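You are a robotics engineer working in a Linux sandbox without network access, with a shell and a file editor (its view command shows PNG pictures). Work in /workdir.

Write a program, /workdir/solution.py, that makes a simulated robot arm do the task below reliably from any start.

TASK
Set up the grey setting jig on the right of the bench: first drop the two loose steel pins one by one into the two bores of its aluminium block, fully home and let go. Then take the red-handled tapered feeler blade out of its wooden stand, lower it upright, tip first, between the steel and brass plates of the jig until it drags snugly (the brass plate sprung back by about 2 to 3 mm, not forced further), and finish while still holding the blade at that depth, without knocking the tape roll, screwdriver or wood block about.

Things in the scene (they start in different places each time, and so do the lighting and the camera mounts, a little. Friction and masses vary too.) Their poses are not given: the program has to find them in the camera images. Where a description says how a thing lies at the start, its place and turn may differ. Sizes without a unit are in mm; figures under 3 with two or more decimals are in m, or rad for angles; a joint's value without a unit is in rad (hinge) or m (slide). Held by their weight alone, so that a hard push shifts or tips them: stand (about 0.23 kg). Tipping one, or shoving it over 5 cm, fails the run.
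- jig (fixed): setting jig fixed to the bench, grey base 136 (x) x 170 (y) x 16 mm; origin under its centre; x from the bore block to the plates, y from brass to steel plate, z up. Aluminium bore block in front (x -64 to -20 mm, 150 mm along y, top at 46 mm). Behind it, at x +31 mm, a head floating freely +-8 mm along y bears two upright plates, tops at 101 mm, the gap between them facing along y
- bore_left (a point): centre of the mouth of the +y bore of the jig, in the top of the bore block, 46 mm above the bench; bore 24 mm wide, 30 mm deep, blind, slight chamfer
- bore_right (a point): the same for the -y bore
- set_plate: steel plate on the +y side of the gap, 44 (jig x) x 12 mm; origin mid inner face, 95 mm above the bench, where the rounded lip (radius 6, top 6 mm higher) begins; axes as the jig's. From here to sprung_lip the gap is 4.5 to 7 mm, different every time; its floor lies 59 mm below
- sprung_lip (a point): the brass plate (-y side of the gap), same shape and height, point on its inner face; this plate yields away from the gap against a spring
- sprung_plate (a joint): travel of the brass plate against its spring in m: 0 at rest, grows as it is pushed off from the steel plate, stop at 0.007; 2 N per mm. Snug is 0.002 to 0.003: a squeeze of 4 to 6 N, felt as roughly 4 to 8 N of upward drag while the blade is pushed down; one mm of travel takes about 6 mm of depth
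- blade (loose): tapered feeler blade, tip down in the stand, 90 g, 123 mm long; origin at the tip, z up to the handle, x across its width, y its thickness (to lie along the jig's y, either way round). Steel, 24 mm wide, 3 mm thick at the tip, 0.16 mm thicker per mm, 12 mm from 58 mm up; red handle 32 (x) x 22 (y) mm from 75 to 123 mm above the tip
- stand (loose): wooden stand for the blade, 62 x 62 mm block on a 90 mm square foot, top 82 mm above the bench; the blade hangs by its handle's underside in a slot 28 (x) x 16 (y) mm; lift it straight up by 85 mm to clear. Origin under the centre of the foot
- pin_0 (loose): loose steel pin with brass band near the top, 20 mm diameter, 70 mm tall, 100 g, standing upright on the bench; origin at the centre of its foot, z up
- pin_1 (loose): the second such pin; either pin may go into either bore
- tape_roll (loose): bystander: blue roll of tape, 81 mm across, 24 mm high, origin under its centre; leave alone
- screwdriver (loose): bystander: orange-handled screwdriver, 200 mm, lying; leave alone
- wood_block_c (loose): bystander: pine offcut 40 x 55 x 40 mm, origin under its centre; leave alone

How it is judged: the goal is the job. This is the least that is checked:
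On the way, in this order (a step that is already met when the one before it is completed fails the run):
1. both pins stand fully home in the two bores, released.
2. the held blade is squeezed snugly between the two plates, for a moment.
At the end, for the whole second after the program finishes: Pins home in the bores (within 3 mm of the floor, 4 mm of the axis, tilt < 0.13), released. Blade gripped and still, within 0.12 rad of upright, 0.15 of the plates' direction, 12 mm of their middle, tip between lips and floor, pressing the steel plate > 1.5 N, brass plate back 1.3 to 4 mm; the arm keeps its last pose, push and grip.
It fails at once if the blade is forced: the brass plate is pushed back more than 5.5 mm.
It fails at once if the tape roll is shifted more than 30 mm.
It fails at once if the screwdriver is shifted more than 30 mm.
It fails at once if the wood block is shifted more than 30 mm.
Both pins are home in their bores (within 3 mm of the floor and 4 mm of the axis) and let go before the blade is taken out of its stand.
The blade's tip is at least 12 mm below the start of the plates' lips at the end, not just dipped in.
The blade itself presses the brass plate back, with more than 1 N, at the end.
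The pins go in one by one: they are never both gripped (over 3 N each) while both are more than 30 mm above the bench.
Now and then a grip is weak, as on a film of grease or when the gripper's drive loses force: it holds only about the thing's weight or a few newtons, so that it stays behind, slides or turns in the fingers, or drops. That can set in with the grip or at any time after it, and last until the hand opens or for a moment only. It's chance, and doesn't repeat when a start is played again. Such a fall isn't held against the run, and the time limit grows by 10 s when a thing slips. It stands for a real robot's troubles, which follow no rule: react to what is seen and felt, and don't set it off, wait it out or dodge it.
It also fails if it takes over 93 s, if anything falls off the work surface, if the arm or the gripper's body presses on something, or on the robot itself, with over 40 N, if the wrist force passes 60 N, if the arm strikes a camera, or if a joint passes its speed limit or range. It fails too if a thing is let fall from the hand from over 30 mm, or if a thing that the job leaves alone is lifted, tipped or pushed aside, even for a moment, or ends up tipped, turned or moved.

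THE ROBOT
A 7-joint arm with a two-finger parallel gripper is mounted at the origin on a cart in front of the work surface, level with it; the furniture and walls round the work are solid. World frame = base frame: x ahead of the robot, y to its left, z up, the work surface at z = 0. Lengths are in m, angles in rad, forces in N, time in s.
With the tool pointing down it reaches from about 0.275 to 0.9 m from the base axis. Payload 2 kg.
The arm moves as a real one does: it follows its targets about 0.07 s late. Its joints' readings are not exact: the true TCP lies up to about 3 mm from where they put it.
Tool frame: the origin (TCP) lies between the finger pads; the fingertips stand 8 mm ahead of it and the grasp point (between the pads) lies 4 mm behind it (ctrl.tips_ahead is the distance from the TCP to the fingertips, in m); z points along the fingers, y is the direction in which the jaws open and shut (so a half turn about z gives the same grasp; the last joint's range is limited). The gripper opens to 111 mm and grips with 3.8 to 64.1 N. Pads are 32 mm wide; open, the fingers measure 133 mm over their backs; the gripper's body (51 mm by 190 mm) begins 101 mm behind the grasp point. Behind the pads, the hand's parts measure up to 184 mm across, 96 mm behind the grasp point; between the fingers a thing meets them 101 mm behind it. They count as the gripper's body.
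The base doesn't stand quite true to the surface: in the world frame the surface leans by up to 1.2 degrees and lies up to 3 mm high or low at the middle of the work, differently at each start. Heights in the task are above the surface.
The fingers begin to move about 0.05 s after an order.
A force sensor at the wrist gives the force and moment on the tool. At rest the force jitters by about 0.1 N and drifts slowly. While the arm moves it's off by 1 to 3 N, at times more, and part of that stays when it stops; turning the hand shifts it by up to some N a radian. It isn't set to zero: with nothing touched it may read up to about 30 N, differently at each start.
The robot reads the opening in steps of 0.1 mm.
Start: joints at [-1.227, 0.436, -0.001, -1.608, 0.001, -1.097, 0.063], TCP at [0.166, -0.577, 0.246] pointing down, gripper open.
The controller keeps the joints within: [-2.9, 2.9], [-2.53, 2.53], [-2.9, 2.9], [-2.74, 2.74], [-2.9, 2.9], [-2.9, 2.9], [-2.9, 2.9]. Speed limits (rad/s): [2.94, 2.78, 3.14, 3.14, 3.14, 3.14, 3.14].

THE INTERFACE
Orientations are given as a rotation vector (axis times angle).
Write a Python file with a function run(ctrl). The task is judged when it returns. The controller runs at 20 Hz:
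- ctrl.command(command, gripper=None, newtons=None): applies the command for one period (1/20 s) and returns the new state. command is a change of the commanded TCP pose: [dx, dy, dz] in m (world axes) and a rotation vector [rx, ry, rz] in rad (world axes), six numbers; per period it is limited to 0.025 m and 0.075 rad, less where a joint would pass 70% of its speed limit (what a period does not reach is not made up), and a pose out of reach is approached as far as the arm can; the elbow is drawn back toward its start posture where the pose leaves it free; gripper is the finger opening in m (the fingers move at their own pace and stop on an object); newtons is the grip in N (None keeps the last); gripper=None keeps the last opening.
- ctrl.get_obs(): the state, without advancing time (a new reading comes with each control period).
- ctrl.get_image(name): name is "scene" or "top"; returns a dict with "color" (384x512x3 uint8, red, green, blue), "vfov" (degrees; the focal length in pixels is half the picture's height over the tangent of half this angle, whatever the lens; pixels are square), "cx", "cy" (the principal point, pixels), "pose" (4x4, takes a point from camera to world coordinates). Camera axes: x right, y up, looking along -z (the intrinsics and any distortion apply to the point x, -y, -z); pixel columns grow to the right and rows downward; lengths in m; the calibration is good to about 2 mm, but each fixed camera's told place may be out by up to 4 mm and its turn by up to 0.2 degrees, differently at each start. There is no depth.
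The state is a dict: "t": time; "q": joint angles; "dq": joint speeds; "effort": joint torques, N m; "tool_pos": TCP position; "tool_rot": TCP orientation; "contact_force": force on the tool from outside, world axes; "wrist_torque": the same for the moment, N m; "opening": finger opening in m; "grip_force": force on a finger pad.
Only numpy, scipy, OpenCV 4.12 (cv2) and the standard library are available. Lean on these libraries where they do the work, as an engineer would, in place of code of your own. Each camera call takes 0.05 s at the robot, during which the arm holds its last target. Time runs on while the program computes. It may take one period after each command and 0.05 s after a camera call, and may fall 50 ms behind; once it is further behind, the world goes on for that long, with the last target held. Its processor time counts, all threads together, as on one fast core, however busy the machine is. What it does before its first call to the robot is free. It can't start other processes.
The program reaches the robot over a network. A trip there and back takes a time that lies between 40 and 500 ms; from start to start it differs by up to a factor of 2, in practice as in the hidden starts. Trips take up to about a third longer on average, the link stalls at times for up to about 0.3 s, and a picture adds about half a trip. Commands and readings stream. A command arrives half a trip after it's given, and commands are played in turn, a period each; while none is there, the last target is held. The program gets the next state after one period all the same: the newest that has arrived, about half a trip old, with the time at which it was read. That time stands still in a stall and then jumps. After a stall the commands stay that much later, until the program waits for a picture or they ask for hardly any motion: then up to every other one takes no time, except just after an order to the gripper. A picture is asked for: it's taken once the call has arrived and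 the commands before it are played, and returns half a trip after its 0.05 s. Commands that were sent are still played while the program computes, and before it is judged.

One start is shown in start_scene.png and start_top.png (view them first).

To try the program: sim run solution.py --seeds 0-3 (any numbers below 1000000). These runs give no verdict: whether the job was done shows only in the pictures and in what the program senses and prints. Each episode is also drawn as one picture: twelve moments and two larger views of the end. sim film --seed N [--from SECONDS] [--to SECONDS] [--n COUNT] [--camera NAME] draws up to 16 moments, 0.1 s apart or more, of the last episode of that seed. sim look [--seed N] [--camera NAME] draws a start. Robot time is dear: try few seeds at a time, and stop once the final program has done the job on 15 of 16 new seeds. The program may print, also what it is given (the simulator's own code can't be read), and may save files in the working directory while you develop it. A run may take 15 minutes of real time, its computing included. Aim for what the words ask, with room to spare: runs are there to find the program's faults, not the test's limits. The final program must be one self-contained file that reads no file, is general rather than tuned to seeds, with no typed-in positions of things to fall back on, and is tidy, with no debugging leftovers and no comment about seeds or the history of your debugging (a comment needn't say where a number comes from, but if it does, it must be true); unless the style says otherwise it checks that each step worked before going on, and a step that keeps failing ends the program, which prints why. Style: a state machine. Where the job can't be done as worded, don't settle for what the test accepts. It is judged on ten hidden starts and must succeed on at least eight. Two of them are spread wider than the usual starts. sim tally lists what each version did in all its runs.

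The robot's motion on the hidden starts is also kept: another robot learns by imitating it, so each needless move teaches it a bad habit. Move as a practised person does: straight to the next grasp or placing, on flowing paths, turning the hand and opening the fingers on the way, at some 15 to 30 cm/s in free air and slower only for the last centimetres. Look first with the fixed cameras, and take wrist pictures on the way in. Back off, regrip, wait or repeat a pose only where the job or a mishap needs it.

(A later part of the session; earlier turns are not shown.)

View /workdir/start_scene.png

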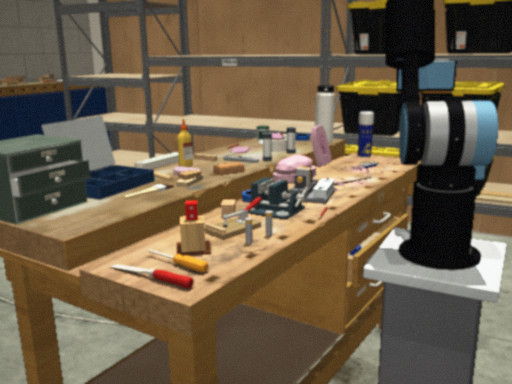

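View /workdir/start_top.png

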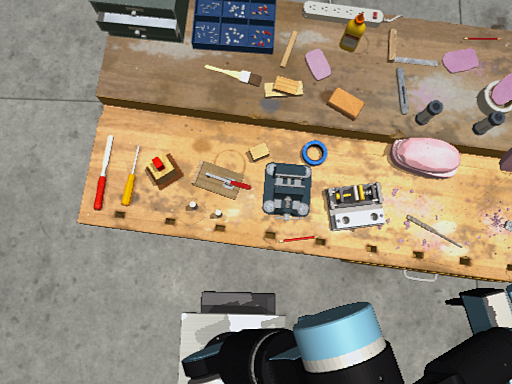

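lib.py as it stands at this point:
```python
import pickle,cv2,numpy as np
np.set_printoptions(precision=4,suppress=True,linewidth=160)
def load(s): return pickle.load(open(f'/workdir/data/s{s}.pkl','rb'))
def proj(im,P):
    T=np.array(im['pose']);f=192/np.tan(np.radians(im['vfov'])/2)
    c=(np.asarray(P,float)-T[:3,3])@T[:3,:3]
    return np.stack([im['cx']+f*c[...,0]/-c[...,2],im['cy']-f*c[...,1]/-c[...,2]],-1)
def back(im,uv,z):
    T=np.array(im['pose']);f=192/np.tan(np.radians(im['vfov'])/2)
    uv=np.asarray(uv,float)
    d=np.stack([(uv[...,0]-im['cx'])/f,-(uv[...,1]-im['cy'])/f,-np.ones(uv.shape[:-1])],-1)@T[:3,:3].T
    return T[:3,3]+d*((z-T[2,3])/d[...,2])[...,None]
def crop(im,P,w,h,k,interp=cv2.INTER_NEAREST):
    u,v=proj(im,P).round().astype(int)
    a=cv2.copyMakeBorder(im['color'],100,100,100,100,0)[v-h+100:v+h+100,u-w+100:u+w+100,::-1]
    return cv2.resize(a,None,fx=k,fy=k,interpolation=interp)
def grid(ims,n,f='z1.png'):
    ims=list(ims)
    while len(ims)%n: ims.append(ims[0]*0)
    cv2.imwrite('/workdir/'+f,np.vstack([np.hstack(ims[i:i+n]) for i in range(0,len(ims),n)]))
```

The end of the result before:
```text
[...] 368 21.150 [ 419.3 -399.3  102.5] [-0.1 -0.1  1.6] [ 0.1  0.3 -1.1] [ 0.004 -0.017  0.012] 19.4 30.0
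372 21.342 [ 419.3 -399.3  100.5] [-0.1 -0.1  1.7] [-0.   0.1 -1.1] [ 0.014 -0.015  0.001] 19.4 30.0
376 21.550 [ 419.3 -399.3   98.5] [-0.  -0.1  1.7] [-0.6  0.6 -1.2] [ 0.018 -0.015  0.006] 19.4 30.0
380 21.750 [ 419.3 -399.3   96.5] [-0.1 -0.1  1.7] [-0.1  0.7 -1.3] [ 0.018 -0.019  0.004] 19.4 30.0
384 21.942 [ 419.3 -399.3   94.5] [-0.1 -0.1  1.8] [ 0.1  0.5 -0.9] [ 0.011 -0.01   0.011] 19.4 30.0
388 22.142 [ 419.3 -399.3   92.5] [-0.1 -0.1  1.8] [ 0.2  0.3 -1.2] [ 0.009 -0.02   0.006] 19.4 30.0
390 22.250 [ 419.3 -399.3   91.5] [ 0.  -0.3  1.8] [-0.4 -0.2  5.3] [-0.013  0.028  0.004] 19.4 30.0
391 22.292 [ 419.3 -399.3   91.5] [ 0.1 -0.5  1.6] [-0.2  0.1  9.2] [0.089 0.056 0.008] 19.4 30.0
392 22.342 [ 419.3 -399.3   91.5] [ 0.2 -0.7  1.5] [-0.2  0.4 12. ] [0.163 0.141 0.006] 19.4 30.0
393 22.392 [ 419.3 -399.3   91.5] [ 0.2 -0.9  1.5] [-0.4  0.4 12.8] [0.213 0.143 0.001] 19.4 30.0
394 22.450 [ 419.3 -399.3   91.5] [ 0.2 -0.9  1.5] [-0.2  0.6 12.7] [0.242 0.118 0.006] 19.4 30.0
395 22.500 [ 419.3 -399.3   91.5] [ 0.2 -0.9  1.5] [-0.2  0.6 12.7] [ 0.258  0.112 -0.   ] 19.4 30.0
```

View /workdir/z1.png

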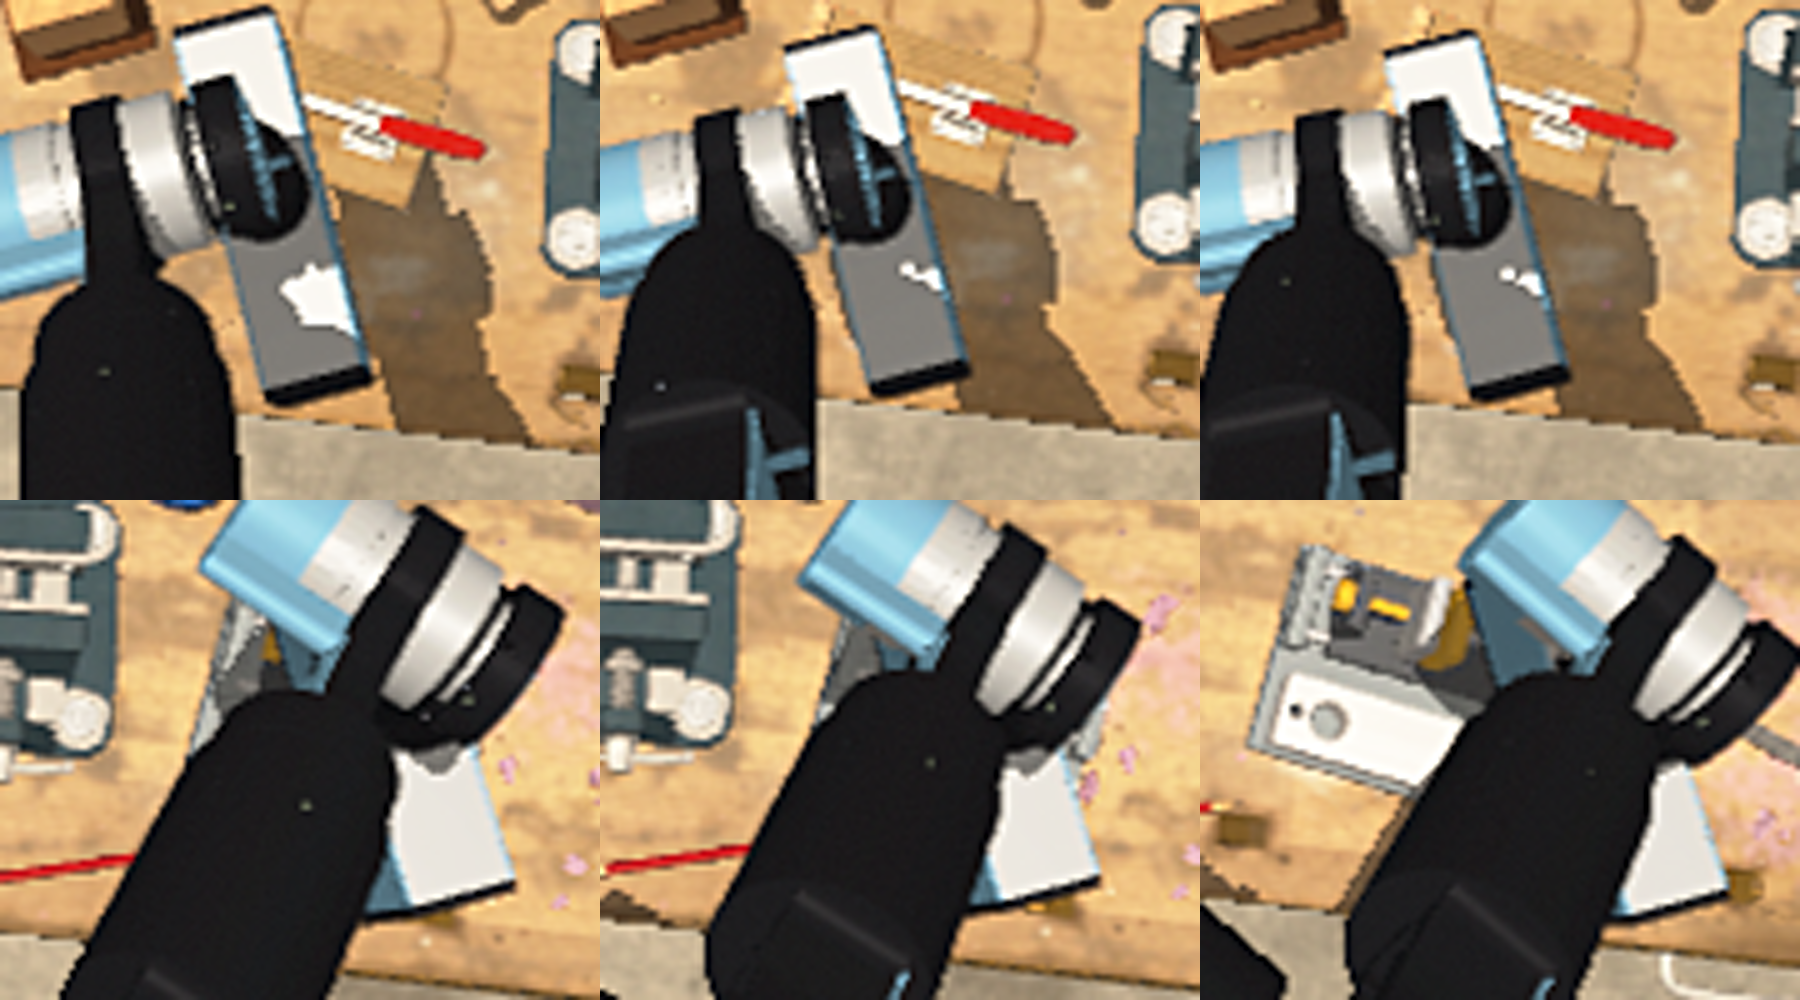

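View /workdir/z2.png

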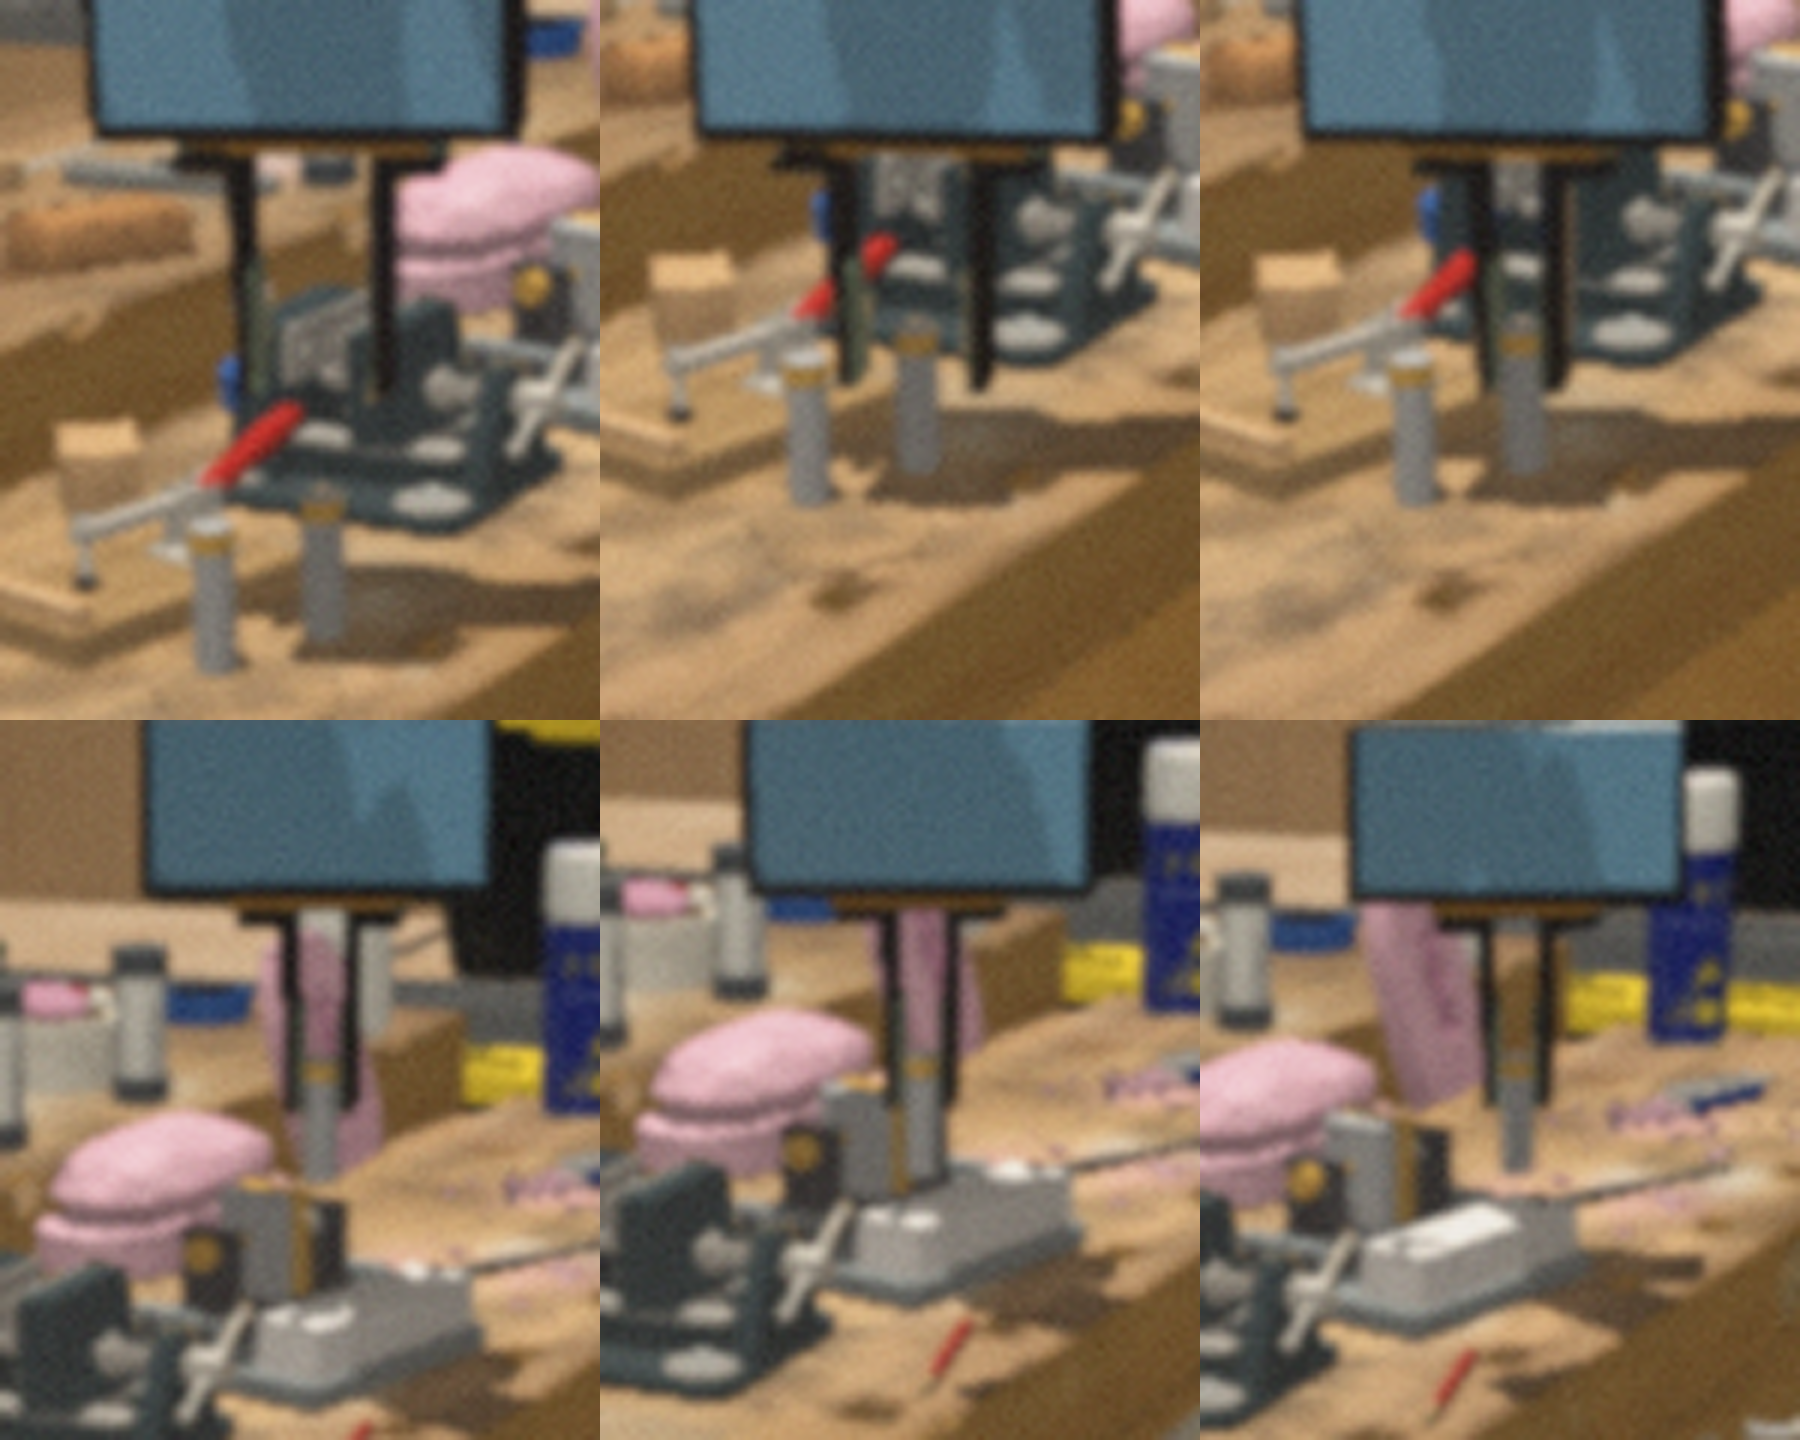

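```bash
cd /workdir; cat > v1.py <<'E'
from lib import *
from scipy.spatial.transform import Rotation as R
log,ims=pickle.load(open('ex1.pkl','rb'))
def rect(im,o,fn,a,b):
    A,B=np.meshgrid(a,b);P=fn(A,B)@R.from_rotvec(o['tool_rot']).as_matrix().T+o['tool_pos']
    uv=proj(im,P).astype('f4')
    out=cv2.remap(im['color'],uv[...,0],uv[...,1],cv2.INTER_CUBIC)[...,::-1].copy()
    for i,v in enumerate(a):
        if round(v*1e5)%1000==0: out[:8 if round(v*1e5)%5000 else 20,i]=(0,0,255)
    for i,v in enumerate(b):
        if round(v*1e5)%1000==0: out[i,:8 if round(v*1e5)%5000 else 20]=(0,0,255)
    return out
y=np.arange(-.11,.11,.00025)
o=[]
for k in ['grip','up','hover','hover2']:
    t,s,ob,_=ims[k]
    o.append(np.vstack([rect(t,ob,lambda A,B:np.stack([B,A,0*A-.195],-1),y,np.arange(-.05,.05,.00025)),
      rect(s,ob,lambda A,B:np.stack([0*A-.0255,A,B],-1),y,np.arange(-.22,-.08,.00025))]))
grid(o,2)
grid([ims['hover'][0]['color'][...,::-1],ims['hover'][1]['color'][...,::-1],ims['grip'][0]['color'][...,::-1],ims['grip'][1]['color'][...,::-1]],2,'z2.png')
E
python3 v1.py
```

View /workdir/z1.png

View /workdir/z2.png

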